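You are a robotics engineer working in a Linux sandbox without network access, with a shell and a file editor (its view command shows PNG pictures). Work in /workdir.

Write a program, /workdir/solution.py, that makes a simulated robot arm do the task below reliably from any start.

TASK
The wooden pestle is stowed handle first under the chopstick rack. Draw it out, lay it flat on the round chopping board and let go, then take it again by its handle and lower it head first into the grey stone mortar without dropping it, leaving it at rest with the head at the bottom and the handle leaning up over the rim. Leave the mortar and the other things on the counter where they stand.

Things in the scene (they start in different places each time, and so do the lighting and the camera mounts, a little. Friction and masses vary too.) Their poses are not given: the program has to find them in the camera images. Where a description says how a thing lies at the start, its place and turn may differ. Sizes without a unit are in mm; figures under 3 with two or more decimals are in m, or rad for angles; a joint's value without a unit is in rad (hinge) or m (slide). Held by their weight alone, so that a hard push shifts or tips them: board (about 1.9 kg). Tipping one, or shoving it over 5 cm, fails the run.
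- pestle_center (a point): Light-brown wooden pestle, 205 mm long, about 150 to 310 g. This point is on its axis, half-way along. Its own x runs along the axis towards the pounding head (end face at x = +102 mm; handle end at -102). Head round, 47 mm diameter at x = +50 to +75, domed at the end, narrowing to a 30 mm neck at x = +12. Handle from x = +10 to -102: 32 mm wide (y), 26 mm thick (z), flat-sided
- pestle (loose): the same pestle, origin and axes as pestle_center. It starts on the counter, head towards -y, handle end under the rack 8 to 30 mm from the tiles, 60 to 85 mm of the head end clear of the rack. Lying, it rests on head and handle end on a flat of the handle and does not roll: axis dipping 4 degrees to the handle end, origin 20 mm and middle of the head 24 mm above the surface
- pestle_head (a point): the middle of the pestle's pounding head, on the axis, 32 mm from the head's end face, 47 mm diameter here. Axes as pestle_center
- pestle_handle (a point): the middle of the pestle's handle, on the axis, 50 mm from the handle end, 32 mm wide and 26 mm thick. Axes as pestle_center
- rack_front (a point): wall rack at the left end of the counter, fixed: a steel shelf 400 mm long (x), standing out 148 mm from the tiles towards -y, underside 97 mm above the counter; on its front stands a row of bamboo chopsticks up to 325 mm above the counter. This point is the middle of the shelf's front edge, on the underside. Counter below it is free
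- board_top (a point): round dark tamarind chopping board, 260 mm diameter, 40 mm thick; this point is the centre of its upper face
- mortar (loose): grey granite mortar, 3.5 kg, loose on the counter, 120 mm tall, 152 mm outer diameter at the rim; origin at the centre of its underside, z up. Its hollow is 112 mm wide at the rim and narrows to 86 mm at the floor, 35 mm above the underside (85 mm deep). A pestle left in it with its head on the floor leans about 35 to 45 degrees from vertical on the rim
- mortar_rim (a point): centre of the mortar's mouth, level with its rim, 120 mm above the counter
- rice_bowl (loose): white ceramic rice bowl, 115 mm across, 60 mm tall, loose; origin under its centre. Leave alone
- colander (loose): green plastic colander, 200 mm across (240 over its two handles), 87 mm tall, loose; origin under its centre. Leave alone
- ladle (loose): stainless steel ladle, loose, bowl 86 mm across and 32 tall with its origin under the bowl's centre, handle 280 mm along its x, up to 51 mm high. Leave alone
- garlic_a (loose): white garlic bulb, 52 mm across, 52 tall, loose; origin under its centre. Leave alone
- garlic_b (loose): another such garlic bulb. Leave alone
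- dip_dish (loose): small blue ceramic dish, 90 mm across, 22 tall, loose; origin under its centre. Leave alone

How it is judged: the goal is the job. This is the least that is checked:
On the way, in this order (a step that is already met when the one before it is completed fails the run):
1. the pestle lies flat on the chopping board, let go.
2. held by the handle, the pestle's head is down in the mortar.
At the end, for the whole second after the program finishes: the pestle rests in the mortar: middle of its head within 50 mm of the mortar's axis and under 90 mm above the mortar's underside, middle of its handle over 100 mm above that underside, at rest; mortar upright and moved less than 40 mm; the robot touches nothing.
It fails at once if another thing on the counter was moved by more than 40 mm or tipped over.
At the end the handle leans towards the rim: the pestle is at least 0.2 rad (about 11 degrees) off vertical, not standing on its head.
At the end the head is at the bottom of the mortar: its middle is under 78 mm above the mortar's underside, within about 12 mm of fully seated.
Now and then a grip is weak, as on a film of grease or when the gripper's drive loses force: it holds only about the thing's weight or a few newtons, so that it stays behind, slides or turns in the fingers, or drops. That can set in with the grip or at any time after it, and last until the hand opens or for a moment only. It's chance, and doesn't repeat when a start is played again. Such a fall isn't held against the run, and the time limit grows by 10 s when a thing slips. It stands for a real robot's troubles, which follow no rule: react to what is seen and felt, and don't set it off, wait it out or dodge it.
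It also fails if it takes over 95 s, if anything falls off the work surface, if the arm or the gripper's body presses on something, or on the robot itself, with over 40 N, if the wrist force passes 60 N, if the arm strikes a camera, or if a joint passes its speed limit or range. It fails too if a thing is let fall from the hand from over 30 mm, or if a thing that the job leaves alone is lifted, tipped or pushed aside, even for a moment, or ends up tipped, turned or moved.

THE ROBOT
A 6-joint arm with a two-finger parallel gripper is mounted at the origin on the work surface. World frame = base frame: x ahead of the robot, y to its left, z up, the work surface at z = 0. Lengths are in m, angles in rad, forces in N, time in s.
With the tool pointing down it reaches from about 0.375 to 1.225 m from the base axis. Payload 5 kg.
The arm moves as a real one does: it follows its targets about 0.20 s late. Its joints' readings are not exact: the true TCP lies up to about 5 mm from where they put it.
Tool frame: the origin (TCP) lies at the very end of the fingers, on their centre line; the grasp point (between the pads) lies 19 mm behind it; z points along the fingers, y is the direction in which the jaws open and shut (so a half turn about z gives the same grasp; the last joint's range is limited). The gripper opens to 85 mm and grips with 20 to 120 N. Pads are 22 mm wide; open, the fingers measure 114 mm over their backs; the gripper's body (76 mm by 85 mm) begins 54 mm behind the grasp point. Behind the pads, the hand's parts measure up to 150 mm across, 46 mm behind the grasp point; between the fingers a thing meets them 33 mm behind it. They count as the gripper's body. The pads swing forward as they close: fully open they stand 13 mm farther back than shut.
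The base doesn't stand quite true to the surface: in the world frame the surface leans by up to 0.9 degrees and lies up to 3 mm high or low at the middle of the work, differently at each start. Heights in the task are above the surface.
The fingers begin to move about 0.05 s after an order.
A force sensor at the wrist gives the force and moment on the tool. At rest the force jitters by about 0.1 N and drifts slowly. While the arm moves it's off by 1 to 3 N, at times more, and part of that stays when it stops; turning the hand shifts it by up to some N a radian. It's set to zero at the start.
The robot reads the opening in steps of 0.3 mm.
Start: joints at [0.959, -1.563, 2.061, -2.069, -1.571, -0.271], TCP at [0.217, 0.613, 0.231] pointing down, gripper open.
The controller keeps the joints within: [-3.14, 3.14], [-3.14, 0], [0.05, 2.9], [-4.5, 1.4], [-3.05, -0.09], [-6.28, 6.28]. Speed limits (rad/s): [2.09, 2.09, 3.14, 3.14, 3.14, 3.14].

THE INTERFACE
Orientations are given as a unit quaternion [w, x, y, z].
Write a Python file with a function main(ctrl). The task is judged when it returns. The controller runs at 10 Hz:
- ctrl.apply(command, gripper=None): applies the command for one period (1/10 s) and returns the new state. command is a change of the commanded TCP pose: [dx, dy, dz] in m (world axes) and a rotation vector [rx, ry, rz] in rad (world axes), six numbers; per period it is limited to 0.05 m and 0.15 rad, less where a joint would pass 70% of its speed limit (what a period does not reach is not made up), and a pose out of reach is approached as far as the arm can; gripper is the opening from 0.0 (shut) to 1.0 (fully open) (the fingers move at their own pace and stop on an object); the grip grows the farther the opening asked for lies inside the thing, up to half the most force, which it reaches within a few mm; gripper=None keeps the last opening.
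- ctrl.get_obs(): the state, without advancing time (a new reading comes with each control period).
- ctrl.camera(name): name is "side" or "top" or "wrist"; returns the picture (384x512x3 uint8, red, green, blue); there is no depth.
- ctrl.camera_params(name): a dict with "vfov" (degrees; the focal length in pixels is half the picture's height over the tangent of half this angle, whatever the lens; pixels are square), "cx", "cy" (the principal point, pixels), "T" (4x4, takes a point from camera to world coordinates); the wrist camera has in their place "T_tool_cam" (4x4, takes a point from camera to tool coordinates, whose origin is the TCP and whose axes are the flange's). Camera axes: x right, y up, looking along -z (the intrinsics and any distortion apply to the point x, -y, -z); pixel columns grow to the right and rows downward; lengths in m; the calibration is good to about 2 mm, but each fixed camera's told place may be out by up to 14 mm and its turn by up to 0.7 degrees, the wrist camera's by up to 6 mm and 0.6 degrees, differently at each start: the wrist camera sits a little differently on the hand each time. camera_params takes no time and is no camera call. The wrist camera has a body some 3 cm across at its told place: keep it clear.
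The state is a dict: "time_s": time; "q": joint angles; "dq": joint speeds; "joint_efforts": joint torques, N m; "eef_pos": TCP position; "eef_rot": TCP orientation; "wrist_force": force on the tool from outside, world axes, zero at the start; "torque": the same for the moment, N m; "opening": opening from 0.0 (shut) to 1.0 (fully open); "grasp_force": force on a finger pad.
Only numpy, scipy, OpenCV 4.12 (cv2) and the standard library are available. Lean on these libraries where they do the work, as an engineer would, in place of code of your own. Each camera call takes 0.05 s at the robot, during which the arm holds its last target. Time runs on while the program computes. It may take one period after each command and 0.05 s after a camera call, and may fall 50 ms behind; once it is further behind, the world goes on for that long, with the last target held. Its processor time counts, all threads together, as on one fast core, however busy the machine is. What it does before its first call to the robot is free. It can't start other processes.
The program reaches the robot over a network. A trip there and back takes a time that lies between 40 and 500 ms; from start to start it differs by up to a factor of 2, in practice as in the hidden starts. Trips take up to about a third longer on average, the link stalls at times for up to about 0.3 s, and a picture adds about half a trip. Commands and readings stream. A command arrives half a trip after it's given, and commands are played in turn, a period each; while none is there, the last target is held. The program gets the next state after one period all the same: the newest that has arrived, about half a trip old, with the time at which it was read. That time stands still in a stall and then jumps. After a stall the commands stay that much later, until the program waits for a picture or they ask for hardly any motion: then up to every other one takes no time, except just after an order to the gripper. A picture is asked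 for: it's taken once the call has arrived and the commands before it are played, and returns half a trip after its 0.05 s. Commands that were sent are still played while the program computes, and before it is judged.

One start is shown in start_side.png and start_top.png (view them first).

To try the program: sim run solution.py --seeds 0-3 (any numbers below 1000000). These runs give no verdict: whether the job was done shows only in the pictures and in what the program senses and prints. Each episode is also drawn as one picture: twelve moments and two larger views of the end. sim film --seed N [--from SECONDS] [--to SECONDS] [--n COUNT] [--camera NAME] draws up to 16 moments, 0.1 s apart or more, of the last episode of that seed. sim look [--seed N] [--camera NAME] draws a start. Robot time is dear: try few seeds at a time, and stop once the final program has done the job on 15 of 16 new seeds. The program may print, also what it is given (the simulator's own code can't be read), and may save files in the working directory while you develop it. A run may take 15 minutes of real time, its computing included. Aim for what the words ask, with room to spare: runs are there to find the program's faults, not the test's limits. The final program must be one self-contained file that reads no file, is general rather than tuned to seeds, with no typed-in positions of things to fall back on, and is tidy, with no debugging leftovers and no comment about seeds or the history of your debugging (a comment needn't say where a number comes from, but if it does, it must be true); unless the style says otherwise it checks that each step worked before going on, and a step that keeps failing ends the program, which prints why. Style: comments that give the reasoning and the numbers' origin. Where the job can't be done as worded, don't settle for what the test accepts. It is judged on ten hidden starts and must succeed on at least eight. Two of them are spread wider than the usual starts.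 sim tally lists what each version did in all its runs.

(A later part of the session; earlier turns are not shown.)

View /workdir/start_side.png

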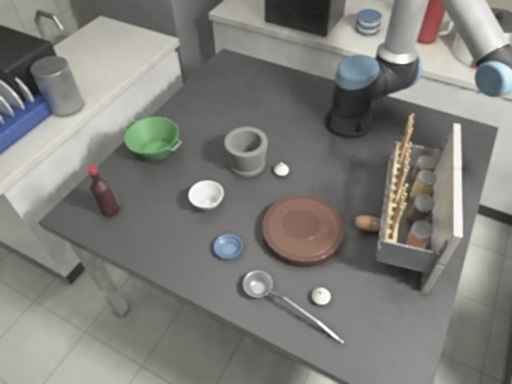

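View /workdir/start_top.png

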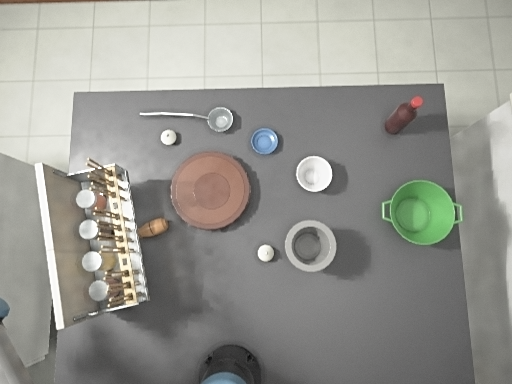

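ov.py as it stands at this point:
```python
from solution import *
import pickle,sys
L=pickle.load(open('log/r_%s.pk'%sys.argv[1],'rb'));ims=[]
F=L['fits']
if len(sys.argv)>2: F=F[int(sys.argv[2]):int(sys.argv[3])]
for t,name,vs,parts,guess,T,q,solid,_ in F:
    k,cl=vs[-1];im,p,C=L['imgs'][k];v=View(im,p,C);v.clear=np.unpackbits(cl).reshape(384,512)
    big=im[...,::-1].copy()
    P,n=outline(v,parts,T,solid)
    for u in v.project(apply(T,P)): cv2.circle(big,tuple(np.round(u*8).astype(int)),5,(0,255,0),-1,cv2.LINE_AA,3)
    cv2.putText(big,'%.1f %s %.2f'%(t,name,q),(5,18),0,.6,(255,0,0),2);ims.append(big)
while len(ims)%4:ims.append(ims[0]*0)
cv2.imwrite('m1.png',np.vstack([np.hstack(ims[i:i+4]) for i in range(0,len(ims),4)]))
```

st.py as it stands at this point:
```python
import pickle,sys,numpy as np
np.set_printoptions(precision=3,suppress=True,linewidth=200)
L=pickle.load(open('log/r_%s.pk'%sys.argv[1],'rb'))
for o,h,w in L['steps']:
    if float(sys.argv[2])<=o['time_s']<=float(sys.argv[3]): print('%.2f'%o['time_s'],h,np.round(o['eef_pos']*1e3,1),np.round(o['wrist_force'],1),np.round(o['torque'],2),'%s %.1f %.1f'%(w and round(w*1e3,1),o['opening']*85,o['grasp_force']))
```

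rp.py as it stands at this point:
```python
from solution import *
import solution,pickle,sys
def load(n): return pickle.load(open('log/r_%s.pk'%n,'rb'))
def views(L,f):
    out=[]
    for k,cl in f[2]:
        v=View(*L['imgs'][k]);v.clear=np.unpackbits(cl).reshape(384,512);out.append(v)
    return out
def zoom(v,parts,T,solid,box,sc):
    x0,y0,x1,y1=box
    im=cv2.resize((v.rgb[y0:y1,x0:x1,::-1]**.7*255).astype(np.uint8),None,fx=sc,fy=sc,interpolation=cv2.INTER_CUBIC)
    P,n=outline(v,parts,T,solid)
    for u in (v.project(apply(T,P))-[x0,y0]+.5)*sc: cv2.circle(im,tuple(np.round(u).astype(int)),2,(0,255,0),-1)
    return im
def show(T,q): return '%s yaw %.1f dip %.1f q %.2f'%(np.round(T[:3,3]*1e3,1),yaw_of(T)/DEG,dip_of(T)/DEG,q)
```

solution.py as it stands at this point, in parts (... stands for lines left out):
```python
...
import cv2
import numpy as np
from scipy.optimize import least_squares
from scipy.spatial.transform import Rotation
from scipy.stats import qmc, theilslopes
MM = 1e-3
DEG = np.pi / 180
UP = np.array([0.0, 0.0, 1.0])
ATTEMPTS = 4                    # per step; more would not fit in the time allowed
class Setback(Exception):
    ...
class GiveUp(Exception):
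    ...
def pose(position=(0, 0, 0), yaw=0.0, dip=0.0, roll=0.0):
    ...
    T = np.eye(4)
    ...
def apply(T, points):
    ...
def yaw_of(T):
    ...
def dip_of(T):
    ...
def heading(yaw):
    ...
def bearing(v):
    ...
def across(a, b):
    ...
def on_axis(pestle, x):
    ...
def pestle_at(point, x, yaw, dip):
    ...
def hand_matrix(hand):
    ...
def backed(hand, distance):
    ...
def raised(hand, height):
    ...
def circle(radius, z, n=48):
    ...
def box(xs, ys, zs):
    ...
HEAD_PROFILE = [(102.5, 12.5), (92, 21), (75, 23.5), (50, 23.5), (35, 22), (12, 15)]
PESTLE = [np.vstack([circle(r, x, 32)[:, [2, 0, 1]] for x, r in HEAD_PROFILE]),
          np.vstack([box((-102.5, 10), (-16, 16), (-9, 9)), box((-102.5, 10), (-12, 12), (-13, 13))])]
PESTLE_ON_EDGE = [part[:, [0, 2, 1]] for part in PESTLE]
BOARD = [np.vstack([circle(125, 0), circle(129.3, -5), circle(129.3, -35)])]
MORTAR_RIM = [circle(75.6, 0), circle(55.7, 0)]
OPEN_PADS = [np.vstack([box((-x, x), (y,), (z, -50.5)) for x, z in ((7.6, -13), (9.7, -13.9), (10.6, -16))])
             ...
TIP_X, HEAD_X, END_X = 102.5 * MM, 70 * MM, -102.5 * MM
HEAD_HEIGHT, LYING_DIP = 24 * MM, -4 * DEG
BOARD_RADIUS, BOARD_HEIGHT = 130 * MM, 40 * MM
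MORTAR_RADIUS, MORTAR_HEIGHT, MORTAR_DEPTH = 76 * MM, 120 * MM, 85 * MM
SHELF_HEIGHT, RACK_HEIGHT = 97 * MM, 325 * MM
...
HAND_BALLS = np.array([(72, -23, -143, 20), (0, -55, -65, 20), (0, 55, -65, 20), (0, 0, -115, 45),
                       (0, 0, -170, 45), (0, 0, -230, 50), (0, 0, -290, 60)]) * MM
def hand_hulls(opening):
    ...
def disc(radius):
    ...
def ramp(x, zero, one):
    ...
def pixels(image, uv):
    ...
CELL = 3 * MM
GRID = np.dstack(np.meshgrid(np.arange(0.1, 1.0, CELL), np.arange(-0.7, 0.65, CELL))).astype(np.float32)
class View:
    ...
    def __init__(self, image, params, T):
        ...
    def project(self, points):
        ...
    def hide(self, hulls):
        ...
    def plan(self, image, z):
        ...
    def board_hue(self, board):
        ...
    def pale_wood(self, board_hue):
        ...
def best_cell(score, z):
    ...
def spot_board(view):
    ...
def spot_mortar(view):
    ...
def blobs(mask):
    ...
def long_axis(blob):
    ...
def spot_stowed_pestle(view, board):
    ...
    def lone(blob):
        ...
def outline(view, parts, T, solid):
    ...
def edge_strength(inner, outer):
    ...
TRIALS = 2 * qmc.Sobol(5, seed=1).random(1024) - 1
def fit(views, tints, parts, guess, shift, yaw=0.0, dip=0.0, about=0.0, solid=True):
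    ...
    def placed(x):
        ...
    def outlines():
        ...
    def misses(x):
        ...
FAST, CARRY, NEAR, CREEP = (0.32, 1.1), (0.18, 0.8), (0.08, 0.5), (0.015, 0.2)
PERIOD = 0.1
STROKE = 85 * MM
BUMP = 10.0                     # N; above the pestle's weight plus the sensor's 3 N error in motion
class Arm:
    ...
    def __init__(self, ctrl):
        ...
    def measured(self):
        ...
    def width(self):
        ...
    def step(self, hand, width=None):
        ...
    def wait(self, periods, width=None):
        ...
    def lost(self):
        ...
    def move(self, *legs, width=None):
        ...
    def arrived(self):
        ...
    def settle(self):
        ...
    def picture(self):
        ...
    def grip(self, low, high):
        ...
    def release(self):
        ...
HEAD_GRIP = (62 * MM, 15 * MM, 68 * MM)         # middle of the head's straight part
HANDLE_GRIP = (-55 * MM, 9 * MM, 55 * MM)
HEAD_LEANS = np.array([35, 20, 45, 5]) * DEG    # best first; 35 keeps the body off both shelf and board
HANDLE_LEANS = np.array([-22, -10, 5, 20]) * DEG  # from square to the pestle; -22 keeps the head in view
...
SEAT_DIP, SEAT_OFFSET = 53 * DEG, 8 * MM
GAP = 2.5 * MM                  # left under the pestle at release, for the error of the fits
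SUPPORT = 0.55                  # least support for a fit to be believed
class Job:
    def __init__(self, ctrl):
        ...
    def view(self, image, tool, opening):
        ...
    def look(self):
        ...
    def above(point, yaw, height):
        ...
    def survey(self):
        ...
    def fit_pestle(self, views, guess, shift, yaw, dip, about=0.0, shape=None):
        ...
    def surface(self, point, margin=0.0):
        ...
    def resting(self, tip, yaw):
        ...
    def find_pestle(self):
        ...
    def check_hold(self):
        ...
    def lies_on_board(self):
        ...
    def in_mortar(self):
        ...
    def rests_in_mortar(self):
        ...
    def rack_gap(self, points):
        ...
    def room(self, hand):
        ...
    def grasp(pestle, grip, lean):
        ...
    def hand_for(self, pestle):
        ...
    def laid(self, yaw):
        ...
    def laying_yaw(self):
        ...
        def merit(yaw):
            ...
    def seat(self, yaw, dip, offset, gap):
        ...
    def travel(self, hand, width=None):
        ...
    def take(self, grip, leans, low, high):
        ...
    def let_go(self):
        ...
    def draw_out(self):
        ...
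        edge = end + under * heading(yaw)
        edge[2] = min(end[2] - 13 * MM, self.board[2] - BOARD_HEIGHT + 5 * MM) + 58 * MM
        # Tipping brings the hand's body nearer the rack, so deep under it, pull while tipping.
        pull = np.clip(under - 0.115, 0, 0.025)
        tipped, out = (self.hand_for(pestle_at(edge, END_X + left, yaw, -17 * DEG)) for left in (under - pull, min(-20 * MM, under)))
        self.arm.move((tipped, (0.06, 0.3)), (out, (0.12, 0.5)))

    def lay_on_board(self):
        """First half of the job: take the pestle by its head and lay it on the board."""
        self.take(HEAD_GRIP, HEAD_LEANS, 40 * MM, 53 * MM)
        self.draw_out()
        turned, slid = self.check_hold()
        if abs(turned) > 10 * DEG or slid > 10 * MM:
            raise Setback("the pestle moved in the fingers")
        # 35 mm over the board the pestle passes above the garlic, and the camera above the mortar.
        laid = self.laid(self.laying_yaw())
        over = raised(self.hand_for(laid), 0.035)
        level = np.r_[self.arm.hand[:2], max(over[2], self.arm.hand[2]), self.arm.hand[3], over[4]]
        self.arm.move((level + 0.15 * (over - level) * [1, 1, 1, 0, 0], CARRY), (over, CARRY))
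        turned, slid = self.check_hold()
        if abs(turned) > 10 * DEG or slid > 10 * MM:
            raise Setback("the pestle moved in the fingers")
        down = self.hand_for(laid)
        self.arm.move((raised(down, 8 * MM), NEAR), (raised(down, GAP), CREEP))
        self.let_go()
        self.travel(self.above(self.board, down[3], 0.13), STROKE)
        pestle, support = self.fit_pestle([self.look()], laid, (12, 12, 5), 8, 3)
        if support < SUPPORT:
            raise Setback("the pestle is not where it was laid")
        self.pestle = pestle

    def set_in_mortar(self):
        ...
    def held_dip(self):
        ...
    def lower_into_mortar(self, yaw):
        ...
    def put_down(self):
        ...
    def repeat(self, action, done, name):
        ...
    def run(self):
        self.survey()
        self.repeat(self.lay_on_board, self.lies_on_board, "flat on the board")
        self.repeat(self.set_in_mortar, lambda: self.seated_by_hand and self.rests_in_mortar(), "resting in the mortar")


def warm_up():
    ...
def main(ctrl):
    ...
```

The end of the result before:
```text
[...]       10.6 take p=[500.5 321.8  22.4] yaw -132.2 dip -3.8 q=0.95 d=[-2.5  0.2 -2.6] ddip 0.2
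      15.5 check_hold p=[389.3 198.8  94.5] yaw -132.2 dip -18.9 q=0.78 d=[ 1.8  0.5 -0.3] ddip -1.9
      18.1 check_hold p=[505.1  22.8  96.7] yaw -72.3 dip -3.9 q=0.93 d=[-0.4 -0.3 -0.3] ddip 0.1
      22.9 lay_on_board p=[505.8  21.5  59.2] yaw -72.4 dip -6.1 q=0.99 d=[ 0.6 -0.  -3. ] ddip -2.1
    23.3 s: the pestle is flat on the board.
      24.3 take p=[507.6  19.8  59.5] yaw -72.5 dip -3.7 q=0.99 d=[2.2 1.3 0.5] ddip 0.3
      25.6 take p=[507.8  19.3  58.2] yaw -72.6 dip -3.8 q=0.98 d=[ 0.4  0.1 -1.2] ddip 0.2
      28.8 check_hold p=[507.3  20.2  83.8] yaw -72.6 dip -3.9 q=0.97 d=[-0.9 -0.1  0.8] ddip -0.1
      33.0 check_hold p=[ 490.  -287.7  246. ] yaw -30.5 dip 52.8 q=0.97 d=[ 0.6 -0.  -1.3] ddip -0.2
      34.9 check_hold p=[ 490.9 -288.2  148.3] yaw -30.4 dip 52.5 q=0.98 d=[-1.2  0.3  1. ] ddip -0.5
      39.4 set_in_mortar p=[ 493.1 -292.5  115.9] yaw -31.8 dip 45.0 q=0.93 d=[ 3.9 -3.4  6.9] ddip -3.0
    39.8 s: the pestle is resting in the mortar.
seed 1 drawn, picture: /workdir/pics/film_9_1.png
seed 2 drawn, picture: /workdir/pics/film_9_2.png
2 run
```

```bash
cd /workdir; python3 ov.py 575_510; python3 st.py 575_510 22.8 27; python3 st.py 575_510 15.8 19 | cut -c1-200
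```

View /workdir/m1.png

View /workdir/pics/film_9_2.png

```text
22.87 [ 0.522  0.094  0.092 -0.618 -0.493] [518.9  96.4  99.1] [-0.7  0.6  0.1] [ 0.54  0.79 -0.01] 55.0 84.9 0.0
22.97 [ 0.526  0.092  0.085 -0.618 -0.493] [519.1  96.3  98.8] [-0.8  0.8  0.4] [ 0.54  0.79 -0.01] 55.0 73.9 0.0
23.07 [ 0.529  0.089  0.078 -0.618 -0.493] [520.   95.8  97.3] [-0.9  1.1  0.2] [ 0.55  0.79 -0.02] 55.0 60.0 0.0
23.17 [ 0.532  0.087  0.071 -0.618 -0.493] [521.7  94.6  93.8] [-0.4  0.2  0.2] [ 0.55  0.8  -0.01] 55.0 55.0 0.0
23.27 [ 0.535  0.085  0.064 -0.618 -0.493] [524.4  92.7  88.5] [-0.8  0.7 -0.1] [ 0.55  0.8  -0.01] 55.0 55.0 0.0
23.37 [ 0.538  0.083  0.058 -0.618 -0.493] [527.4  90.6  82.1] [-1.1  0.   0.1] [ 0.55  0.8  -0.  ] 55.0 55.0 0.0
23.47 [ 0.54   0.082  0.053 -0.618 -0.493] [530.4  88.4  75.2] [-0.5  0.2  0.2] [ 0.55  0.8  -0.01] 55.0 55.0 0.0
23.57 [ 0.541  0.081  0.05  -0.618 -0.493] [533.4  86.3  68.3] [-1.4  0.6 -0.3] [ 0.55  0.8  -0.01] 55.0 55.0 0.0
23.67 [ 0.542  0.08   0.048 -0.618 -0.493] [536.2  84.3  61.9] [-1.2  0.1  0.1] [ 0.55  0.8  -0.01] 55.0 55.0 0.0
23.76 [ 0.543  0.08   0.047 -0.618 -0.493] [538.3  82.7  57.1] [-0.5  0.3 -0.1] [ 0.56  0.79 -0.01] 55.0 55.0 0.0
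23.87 [ 0.543  0.08   0.047 -0.618 -0.493] [540.1  81.4  52.8] [-0.8  0.5 -0.3] [ 0.55  0.78 -0.01] 55.0 55.0 0.0
23.97 [ 0.543  0.08   0.047 -0.618 -0.493] [541.3  80.6  50.1] [-0.2  1.1  0. ] [ 0.56  0.79 -0.01] 0.0 55.0 0.0
24.07 [ 0.543  0.08   0.047 -0.618 -0.493] [542.   80.1  48.4] [-0.7  0.5 -0.6] [ 0.56  0.79 -0.02] 0.0 55.0 0.0
24.17 [ 0.543  0.08   0.047 -0.618 -0.493] [542.3  79.8  47.7] [-0.9  0.6 -0.3] [ 0.56  0.78 -0.02] 0.0 44.2 0.0
24.27 [ 0.543  0.08   0.047 -0.618 -0.493] [542.5  79.7  47.5] [-0.7  0.7  4.1] [0.35 0.44 0.09] 0.0 31.0 58.9
24.37 [ 0.543  0.08   0.047 -0.618 -0.493] [542.7  79.7  47.5] [-1.9  0.7  4.7] [ 0.24  0.66 -0.12] 0.0 31.0 59.1
24.47 [ 0.543  0.08   0.05  -0.618 -0.493] [542.7  79.7  47.5] [-1.3  0.7  3.3] [0.35 0.52 0.03] None 31.0 59.3
24.57 [ 0.543  0.08   0.055 -0.618 -0.493] [542.7  79.7  47.4] [-0.7  0.3  0.4] [ 0.48  0.66 -0.02] None 31.7 6.6
24.67 [ 0.543  0.08   0.063 -0.618 -0.493] [542.6  79.7  47.5] [-0.7  0.6 -0.8] [0.6  0.81 0.01] None 31.7 4.9
24.77 [ 0.543  0.08   0.069 -0.618 -0.493] [542.5  79.7  49.1] [-0.   0.5 -1.2] [0.62 0.81 0.04] None 31.7 4.6
24.87 [ 0.543  0.08   0.072 -0.618 -0.493] [542.5  79.7  53. ] [-0.7  0.5 -0.8] [0.63 0.82 0.02] None 31.7 4.0
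24.97 [ 0.543  0.08   0.072 -0.618 -0.493] [542.5  79.7  58.9] [-0.3  0.1 -1.3] [ 0.57  0.82 -0.01] None 31.7 3.2
25.07 [ 0.543  0.08   0.072 -0.618 -0.493] [542.6  79.7  64.8] [-0.4  0.1 -0.3] [ 0.56  0.82 -0.01] None 31.7 4.7
25.17 [ 0.543  0.08   0.072 -0.618 -0.493] [542.6  79.7  69. ] [-0.4  0.4  0.1] [ 0.55  0.8  -0.  ] None 31.5 4.8
25.26 [ 0.543  0.08   0.072 -0.618 -0.493] [542.6  79.7  71. ] [-0.4  0.4 -0.4] [ 0.59  0.82 -0.01] None 28.2 59.2
25.67 [ 0.543  0.08   0.072 -0.618 -0.493] [542.5  79.7  72.2] [-0.3  0.5 -0.9] [0.61 0.84 0.  ] None 28.0 59.2
25.75 [ 0.543  0.08   0.072 -0.618 -0.493] [542.5  79.7  72.2] [-0.4  0.6 -1. ] [ 0.61  0.85 -0.01] None 28.0 59.2
25.86 [ 0.543  0.08   0.072 -0.618 -0.493] [542.5  79.7  72.2] [-0.5  0.5 -1.1] [ 0.6   0.85 -0.  ] None 28.0 59.2
25.97 [ 0.543  0.08   0.072 -0.618 -0.493] [542.5  79.7  72.2] [-0.4  0.7 -0.8] [0.6  0.83 0.01] 26.0 28.0 59.2
26.06 [ 0.543  0.08   0.072 -0.618 -0.493] [542.5  79.7  72.2] [-0.1  0.5 -1. ] [ 0.6   0.84 -0.  ] 27.0 28.0 59.2
26.17 [ 0.543  0.08   0.072 -0.618 -0.493] [542.5  79.7  72.2] [-0.5  0.6 -0.9] [ 0.61  0.84 -0.  ] 28.0 28.0 59.2
26.27 [ 0.543  0.08   0.072 -0.618 -0.493] [542.5  79.7  72.2] [-0.4  0.5 -0.9] [0.6  0.83 0.01] 29.0 28.0 59.2
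26.37 [ 0.543  0.08   0.072 -0.618 -0.493] [542.5  79.7  72.2] [-0.4  0.6 -0.9] [ 0.6   0.85 -0.01] 30.0 28.2 54.3
26.46 [ 0.543  0.08   0.072 -0.618 -0.493] [542.5  79.7  72.2] [-0.3  0.3 -0.9] [ 0.59  0.85 -0.  ] 32.0 29.2 40.4
26.57 [ 0.543  0.08   0.072 -0.618 -0.493] [542.5  79.7  72.2] [-0.4  0.6 -1. ] [ 0.6   0.85 -0.01] 55.0 30.0 26.5
26.66 [ 0.543  0.08   0.072 -0.618 -0.493] [542.5  79.7  72.3] [-0.4  1.1 -0.4] [0.68 0.81 0.04] 55.0 32.0 0.1
26.77 [ 0.543  0.08   0.072 -0.618 -0.493] [542.6  79.7  72.3] [-0.7  0.6  0. ] [ 0.55  0.8  -0.01] 55.0 42.7 0.0
26.87 [ 0.543  0.08   0.072 -0.618 -0.493] [542.5  79.7  72.3] [-0.5  0.4 -0.1] [ 0.55  0.79 -0.  ] 55.0 54.7 0.0
26.97 [ 0.54   0.081  0.078 -0.618 -0.493] [542.5  79.7  72.3] [-0.8  0.5 -0.2] [ 0.55  0.79 -0.01] None 55.0 0.0
16.22 [ 0.622  0.021  0.086 -0.617  0.599] [622.   20.8  88.8] [-0.8 -0.  -1.5] [-0.88 -1.2   0.01] None 44.5 61.2
16.31 [ 0.622  0.021  0.081 -0.617  0.599] [622.   20.8  88.8] [-0.9  0.2 -1.5] [-0.88 -1.2   0.01] None 44.5 61.2
16.42 [ 0.622  0.021  0.073 -0.617  0.599] [622.1  20.8  88.6] [-0.7  0.3 -1.4] [-0.87 -1.19  0.  ] None 44.5 61.2
16.52 [ 0.622  0.021  0.066 -0.617  0.599] [622.1  20.8  87. ] [-1.1  0.1 -1.2] [-0.87 -1.18  0.  ] None 44.5 61.2
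16.62 [ 0.622  0.021  0.062 -0.617  0.599] [622.2  20.8  83.1] [-0.1  0.4 -0.9] [-0.86 -1.17  0.01] None 44.5 61.2
16.72 [ 0.622  0.021  0.06  -0.617  0.599] [622.3  20.7  77.1] [-0.7  0.5 -1.3] [-0.88 -1.2   0.02] None 44.5 61.2
16.81 [ 0.622  0.021  0.058 -0.617  0.599] [622.3  20.7  71.2] [-0.7  0.5 -1.7] [-0.89 -1.23  0.01] None 44.5 61.2
16.91 [ 0.622  0.021  0.057 -0.617  0.599] [622.3  20.7  65.9] [-0.1 -0.1 -2.1] [-0.9  -1.24  0.01] None 44.5 61.2
17.02 [ 0.622  0.021  0.057 -0.617  0.599] [622.3  20.7  62. ] [-0.4  0.1 -1.6] [-0.9  -1.22  0.02] None 44.5 61.2
17.12 [ 0.622  0.021  0.057 -0.617  0.599] [622.3  20.7  59.7] [-0.4  0.2 -1.7] [-0.89 -1.22  0.01] None 44.5 61.2
17.20 [ 0.622  0.021  0.057 -0.617  0.599] [622.4  20.7  58.5] [-0.4  0.5 -1.7] [-0.87 -1.22  0.01] None 44.5 61.2
17.31 [ 0.622  0.021  0.057 -0.617  0.599] [622.4  20.7  57.4] [-0.3  0.4 -1.8] [-0.88 -1.21  0.01] None 44.5 61.2
17.42 [ 0.622  0.021  0.057 -0.617  0.599] [622.4  20.7  57. ] [-0.5  0.4 -1.6] [-0.89 -1.21  0.02] 42.5 44.5 61.2
17.52 [ 0.622  0.021  0.057 -0.617  0.599] [622.4  20.7  56.9] [-0.2  0.2 -1.5] [-0.88 -1.2   0.02] 43.5 44.5 61.1
17.61 [ 0.622  0.021  0.057 -0.617  0.599] [622.4  20.7  56.8] [-0.6  0.4 -1.3] [-0.87 -1.18  0.01] 44.5 44.5 61.2
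17.72 [ 0.622  0.021  0.057 -0.617  0.599] [622.4  20.7  56.8] [-0.3  0.4 -1.4] [-0.87 -1.19  0.02] 45.5 44.5 61.2
17.82 [ 0.622  0.021  0.057 -0.617  0.599] [622.4  20.7  56.8] [-0.5  0.2 -1.5] [-0.87 -1.18  0.01] 46.5 44.5 61.2
17.92 [ 0.622  0.021  0.057 -0.617  0.599] [622.4  20.7  56.8] [-0.2  0.5 -1. ] [-0.8  -1.08  0.01] 48.5 45.5 20.7
18.02 [ 0.622  0.021  0.057 -0.617  0.599] [622.4  20.7  56.8] [-0.5  0.4 -0.9] [-0.76 -1.03  0.01] 66.5 46.5 1.6
18.10 [ 0.622  0.021  0.057 -0.617  0.599] [622.4  20.7  56.9] [-0.1  0.3  0.2] [-0.68 -0.95  0.01] 66.5 48.5 0.0
18.22 [ 0.622  0.021  0.057 -0.617  0.599] [622.4  20.7  56.9] [-0.3  0.4  0.5] [-0.68 -0.94  0.01] 66.5 59.2 0.0
18.31 [ 0.625  0.019  0.062 -0.617  0.599] [622.4  20.7  56.9] [-0.3  0.1  0.2] [-0.69 -0.94  0.01] None 66.5 0.0
18.42 [ 0.631  0.015  0.072 -0.617  0.599] [622.4  20.7  56.9] [-0.6  0.3  0.2] [-0.69 -0.95  0.  ] None 66.5 0.0
18.51 [ 0.639  0.009  0.087 -0.617  0.599] [622.5  20.6  57.2] [-0.8  0.4 -0.2] [-0.68 -0.94  0.02] None 66.5 0.0
18.62 [ 0.645  0.004  0.098 -0.617  0.599] [624.2  19.3  60.4] [-0.5  0.8 -0.6] [-0.68 -0.92  0.01] None 66.5 0.0
18.72 [ 0.649  0.002  0.105 -0.617  0.599] [628.3  16.5  67.5] [-0.9 -0.4 -0.6] [-0.69 -0.94  0.01] None 66.5 0.0
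18.82 [ 0.65   0.001  0.106 -0.617  0.599] [634.6  12.1  78.6] [-0.7 -0.3  0. ] [-0.69 -0.93 -0.  ] None 66.5 0.0
18.92 [ 0.644  0.006  0.11  -0.617  0.562] [641.2   7.5  90. ] [-0.2 -0.3  0.6] [-0.69 -0.95  0.01] 85.0 66.5 0.0
```

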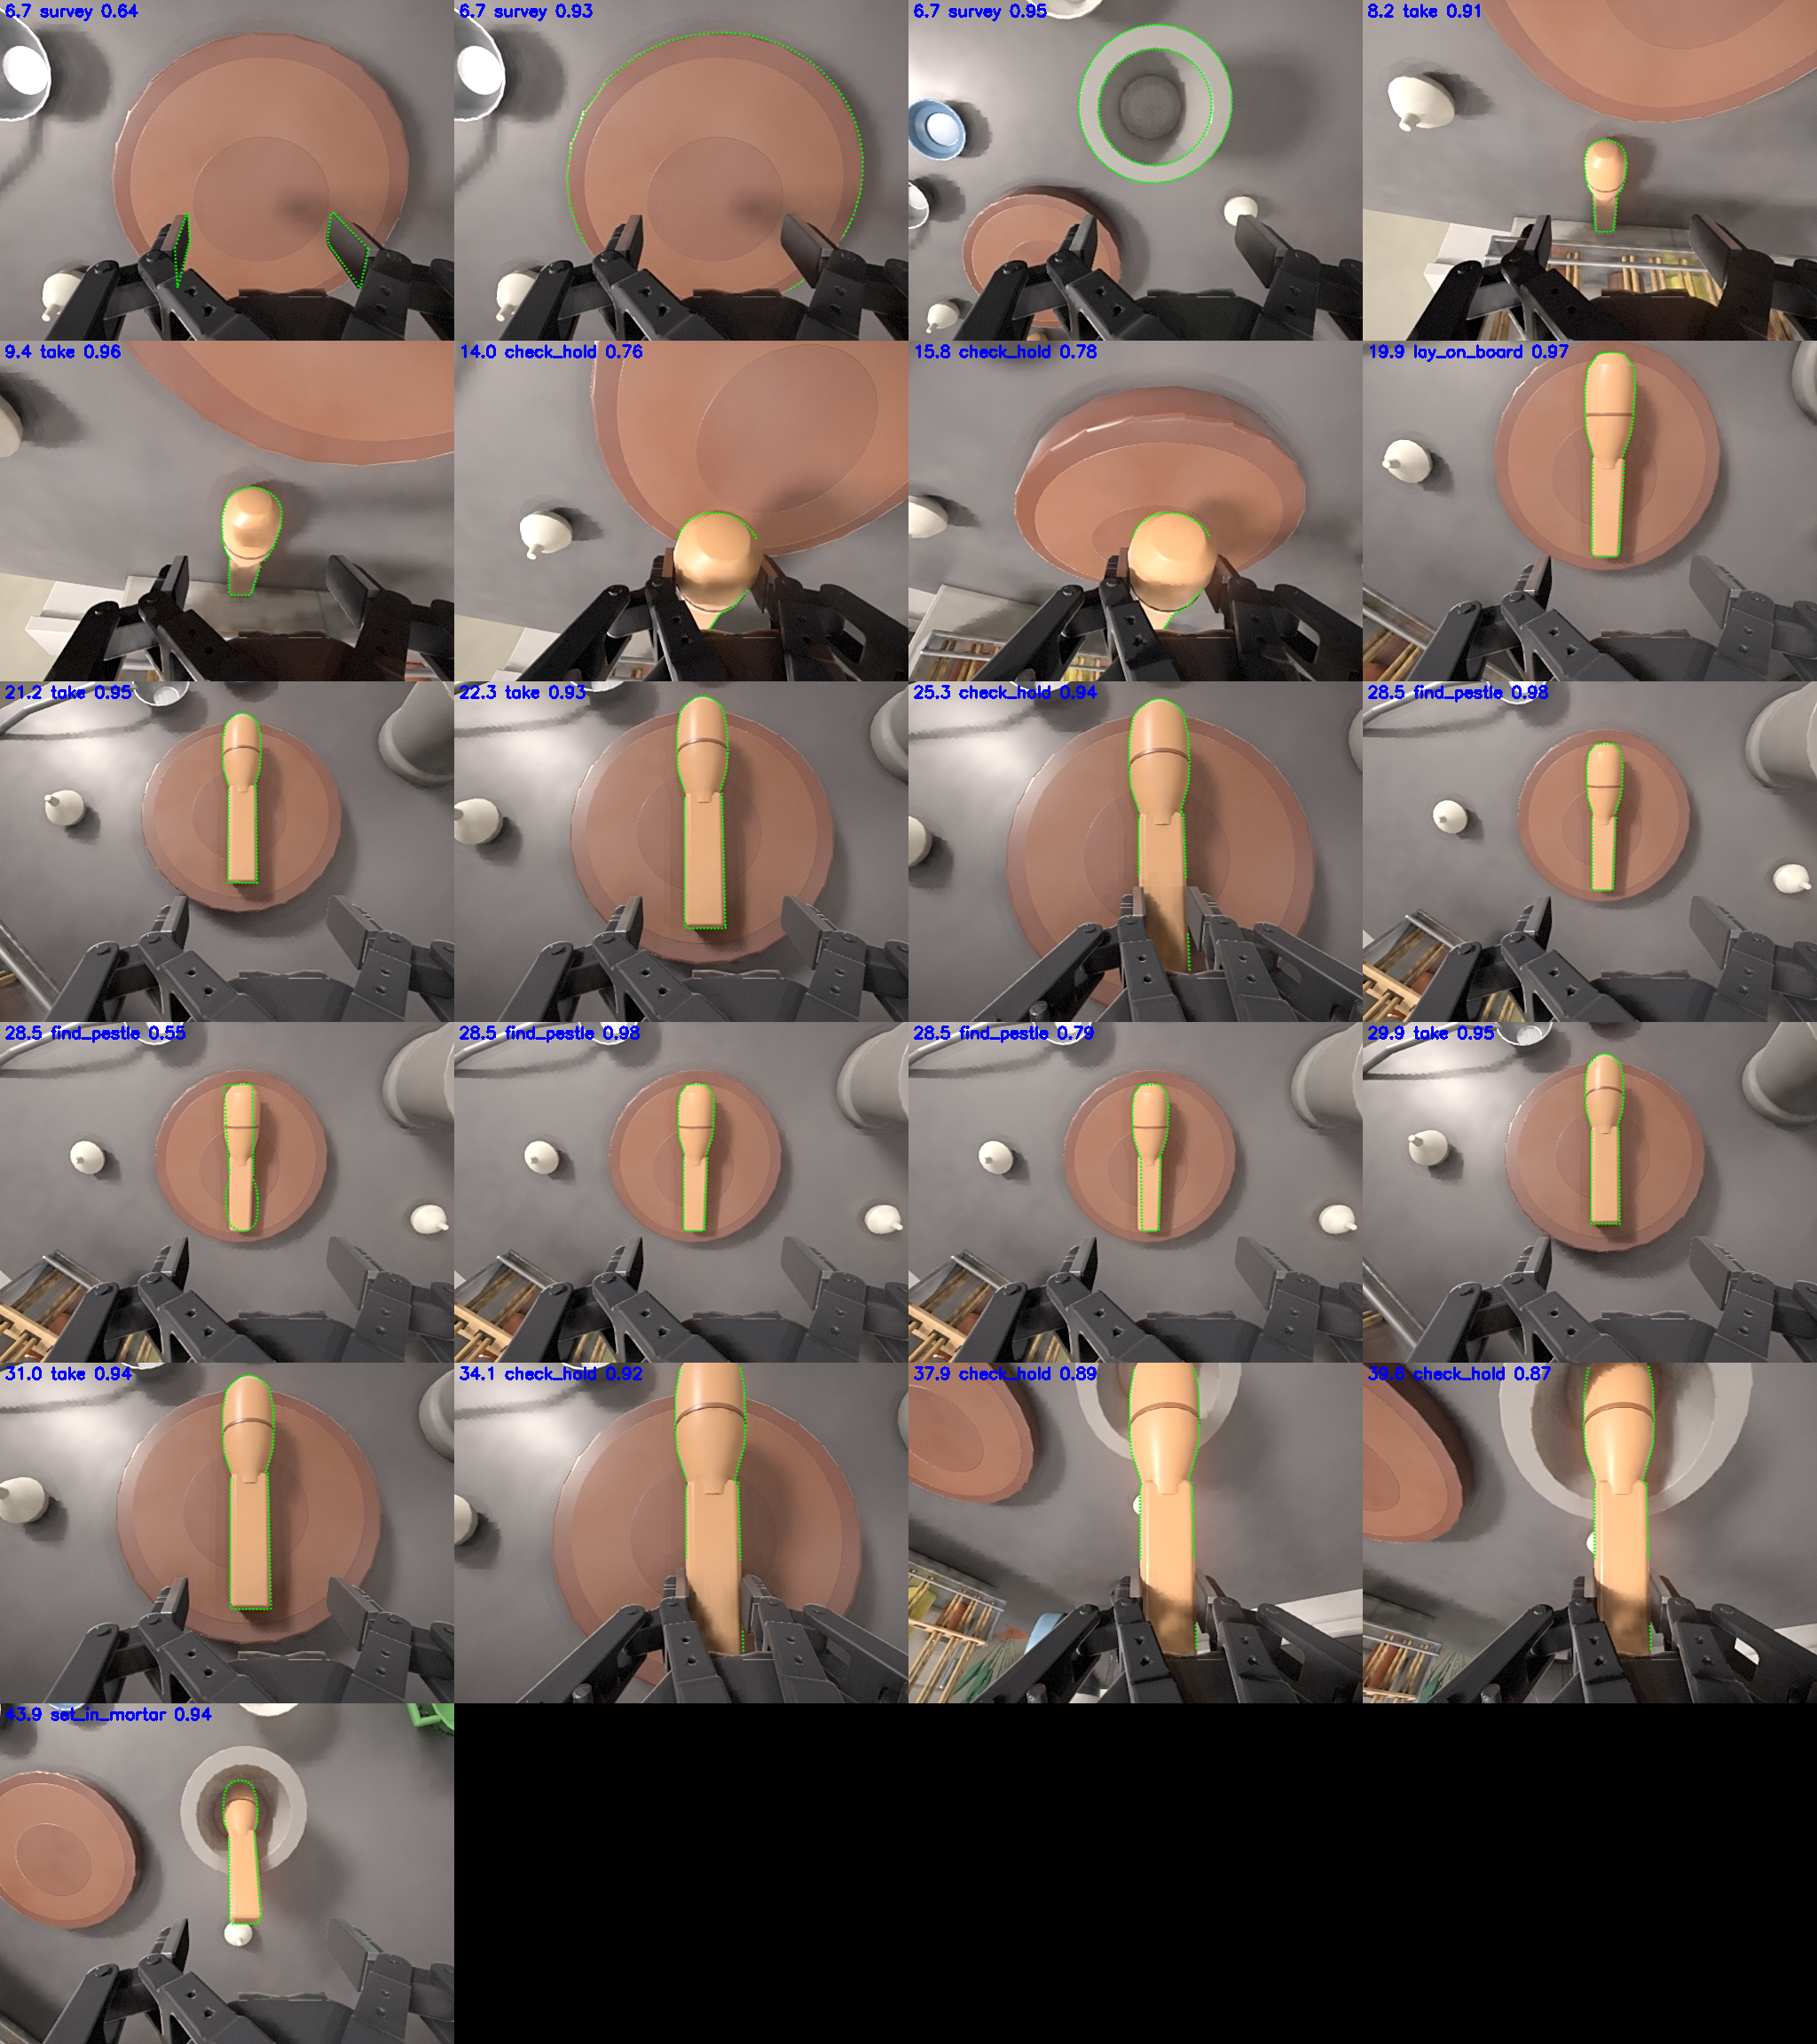

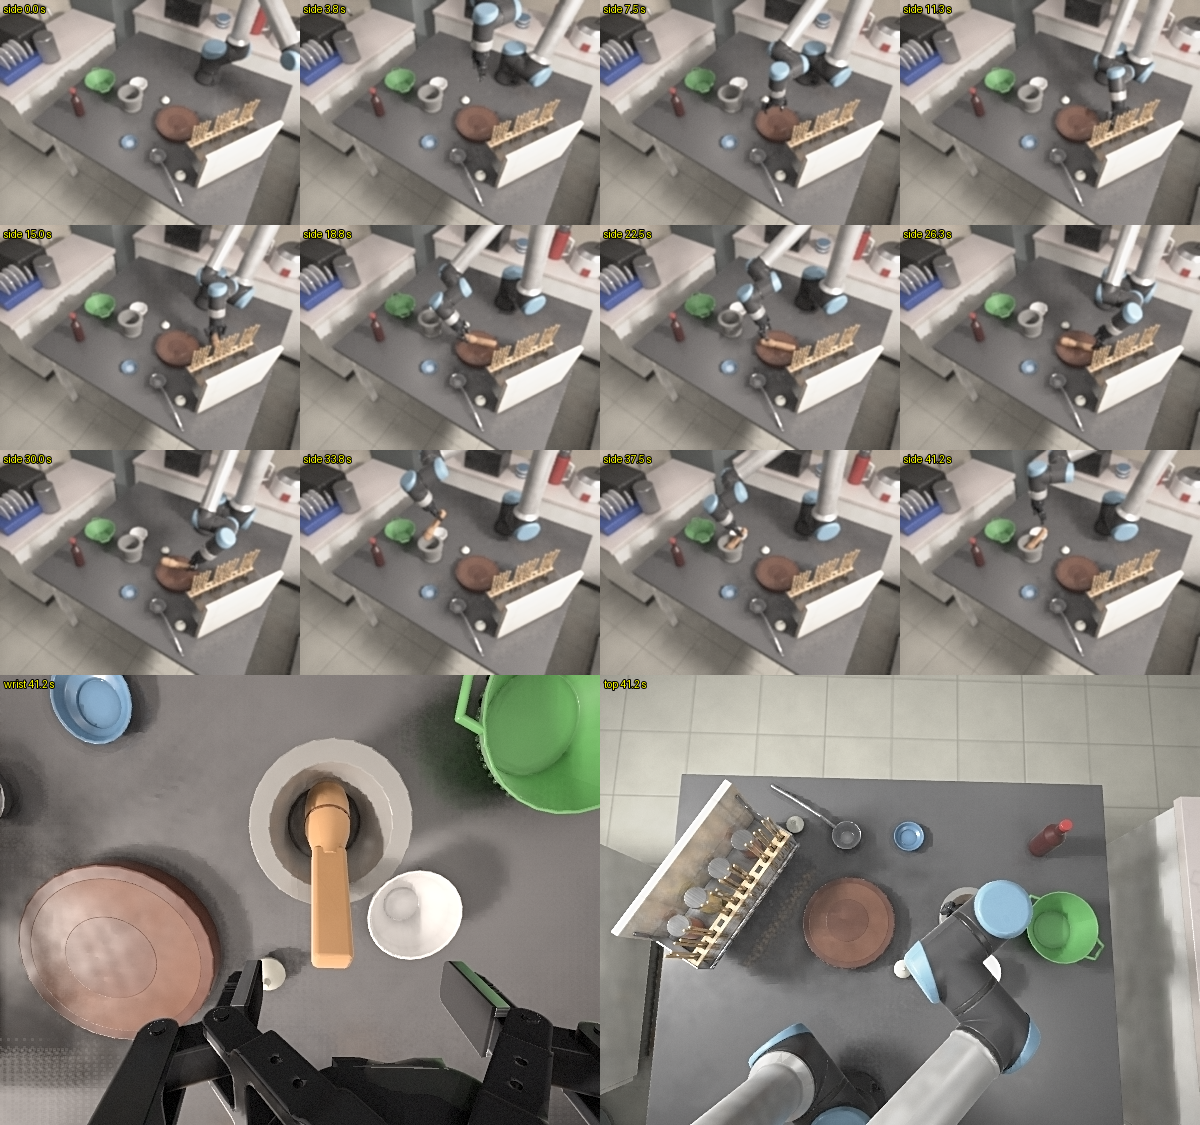

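```bash
cd /workdir; cat > bund.py <<'E'
from rp import *
np.set_printoptions(precision=2,suppress=True,linewidth=200)
def edges(v,parts,T,tint,solid=True):
    P,n=outline(v,parts,T,solid)
    if len(P)<10: return np.zeros((0,2))
    uv=v.project(apply(T,P));off=np.arange(-2.5,2.51,.125);line=uv[:,None]+off[:,None]*n[:,None]
    s=np.linalg.norm(pixels(v.rgb,line-n[:,None])-pixels(v.rgb,line+n[:,None]),axis=2);k=s.argmax(1)
    ok=(s.max(1)>.06)&(k>1)&(k<len(off)-2)
    return (uv+off[k,None]*n)[ok]
def sd(v,parts,T,e):
    d=[]
    for p in parts:
        uv=v.project(apply(T,p));h=uv[cv2.convexHull(uv.astype(np.float32),returnPoints=False)[:,0]];s=np.roll(h,-1,0)-h
        n=s[:,::-1]*[1,-1]/(np.linalg.norm(s,axis=1)[:,None]+1e-9);d.append((e@n.T-(h*n).sum(1)).max(1))
    return np.min(d,0)
def pest(s):
    prof=[(102.5+s[0],12.5+s[1]),(92+s[2],21+s[3]),(75,23.5+s[4]),(50,23.5+s[4]),(35+s[5],22+s[6]),(12,15+s[7])]
    e=-102.5-s[0];w=16+s[8];t=13+s[9];b=4+s[10]
    return [np.vstack([circle(r,x,32)[:,[2,0,1]] for x,r in prof]),np.vstack([box((e,10),(-w,w),(b-t,t-b)),box((e,10),(b-w,w-b),(-t,t))])]
def brd(s): return [np.vstack([circle(125+s[0],0),circle(129.3+s[0],-5+s[1]),circle(129.3+s[0],-35)])]
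D=[]
for name in sys.argv[1:]:
    L=load(name);F=L['fits'];J=L['job'];B=pose(J['board']);obs=[];poses=[];seen=set()
    names=[f[1] for f in F];il=names.index('lay_on_board')
    groups=[[3,4],[il,il+1,il+2]]
    for g in groups:
        poses.append(F[g[-1]][5])
        for i in g:
            v=views(L,F[i])[-1];T,q=fit([v],[v.pale_wood(J['hue'])],PESTLE,F[i][5],(3,3,3),1,1);obs.append((v,v.T.copy(),len(poses)-1,edges(v,PESTLE,T,None)))
    for i in [1,il+1,il+2,il]:
        v=views(L,F[i])[-1]
        if i>=il: v.hide([apply(F[i][5],p) for p in PESTLE])
        T,q=fit([v],[v.wood],BOARD,B,(5,5,5));print(name,'board',i,show(T,q));obs.append((v,v.T.copy(),-1,edges(v,BOARD,T,None)))
    D.append((B,poses,obs))
N=21
def res(x):
    r=[x[:11]/3,x[11:13]/3,x[13:14]/.003];PS,BS=pest(x[:11]),brd(x[11:13])
    for k,(B,poses,obs) in enumerate(D):
        y=x[14+k*N:14+(k+1)*N];r+=[y[:3]/1,y[3:6]/.3,y[9:11]/.3]
        C=pose(y[:3]*MM,*(y[3:6]*DEG));C=pose([0,0,-.145])@C@pose([0,0,.145])
        for v,T0,j,e in obs:
            v.T=T0@C;f=v.focal;v.focal=f*(1+x[13])
            if j<0:r.append(sd(v,BS,B@pose(y[6:9]*MM,0,*(y[9:11]*DEG)),e)*.5)
            else:
                z=y[11+5*j:16+5*j];r.append(sd(v,PS,poses[j]@pose(z[:3]*MM,*(z[3:]*DEG)),e))
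            v.focal=f
    return np.concatenate(r)
r=least_squares(res,np.zeros(14+N*len(D)),loss='soft_l1',f_scale=.5,diff_step=None,x_scale='jac',max_nfev=25);x=r.x
print('pestle shape',x[:11],'board',x[11:13],'f %.4f'%x[13],np.median(abs(r.fun)))
for k,(B,poses,obs) in enumerate(D):
    y=x[14+k*N:14+(k+1)*N];print('cam',y[:6],'board',B[:3,3]*1e3+y[6:9],y[9:11])
    for j in (0,1):z=y[11+5*j:16+5*j];print('  ',show(poses[j]@pose(z[:3]*MM,*(z[3:]*DEG)),0),z)
E
time python3 bund.py 575_510 505_519
```

```text
575_510 board 1 [576.   54.7  41.1] yaw 0.0 dip -0.0 q 0.94
575_510 board 8 [578.2  52.9  39.8] yaw 0.0 dip -0.0 q 0.94
575_510 board 9 [578.   52.8  38.7] yaw 0.0 dip -0.0 q 0.85
575_510 board 7 [575.6  54.3  42.5] yaw 0.0 dip -0.0 q 0.99
505_519 board 1 [505.5  22.4  42.9] yaw 0.0 dip -0.0 q 0.88
505_519 board 8 [504.5  21.4  44.9] yaw 0.0 dip -0.0 q 0.88
505_519 board 9 [504.8  20.9  43. ] yaw 0.0 dip -0.0 q 0.99
505_519 board 7 [502.7  21.8  44.2] yaw 0.0 dip -0.0 q 0.97
pestle shape [ 0.52  0.94  0.2   1.01  0.49  1.34  0.67 -0.35  0.64 -0.37  0.65] board [1.23 0.92] f 0.0005 0.35868493908100163
cam [-1.55  0.39  8.03 -0.4  -0.04  0.08] board [579.03  53.41  45.35] [0.97 0.25]
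   [509.8 324.   22.3] yaw -65.6 dip -4.2 q 0.00 [ 1.43  1.22  1.85 -0.23  0.49]
   [583.2  51.3  61.1] yaw -35.7 dip -4.4 q 0.00 [-0.89  0.42  3.53 -0.31 -1.89]
cam [-0.98  1.31  5.61 -0.12  0.29 -0.09] board [505.33  20.55  45.55] [-0.48 -0.01]
   [501.2 320.6  22.7] yaw -132.6 dip -3.2 q 0.00 [ 0.38  1.29  0.28 -0.33  0.56]
   [508.5  19.3  60.5] yaw -72.7 dip -4.4 q 0.00 [ 0.37  0.68  2.34 -0.09 -0.57]

real	0m6.236s
user	0m13.280s
sys	0m0.236s
```

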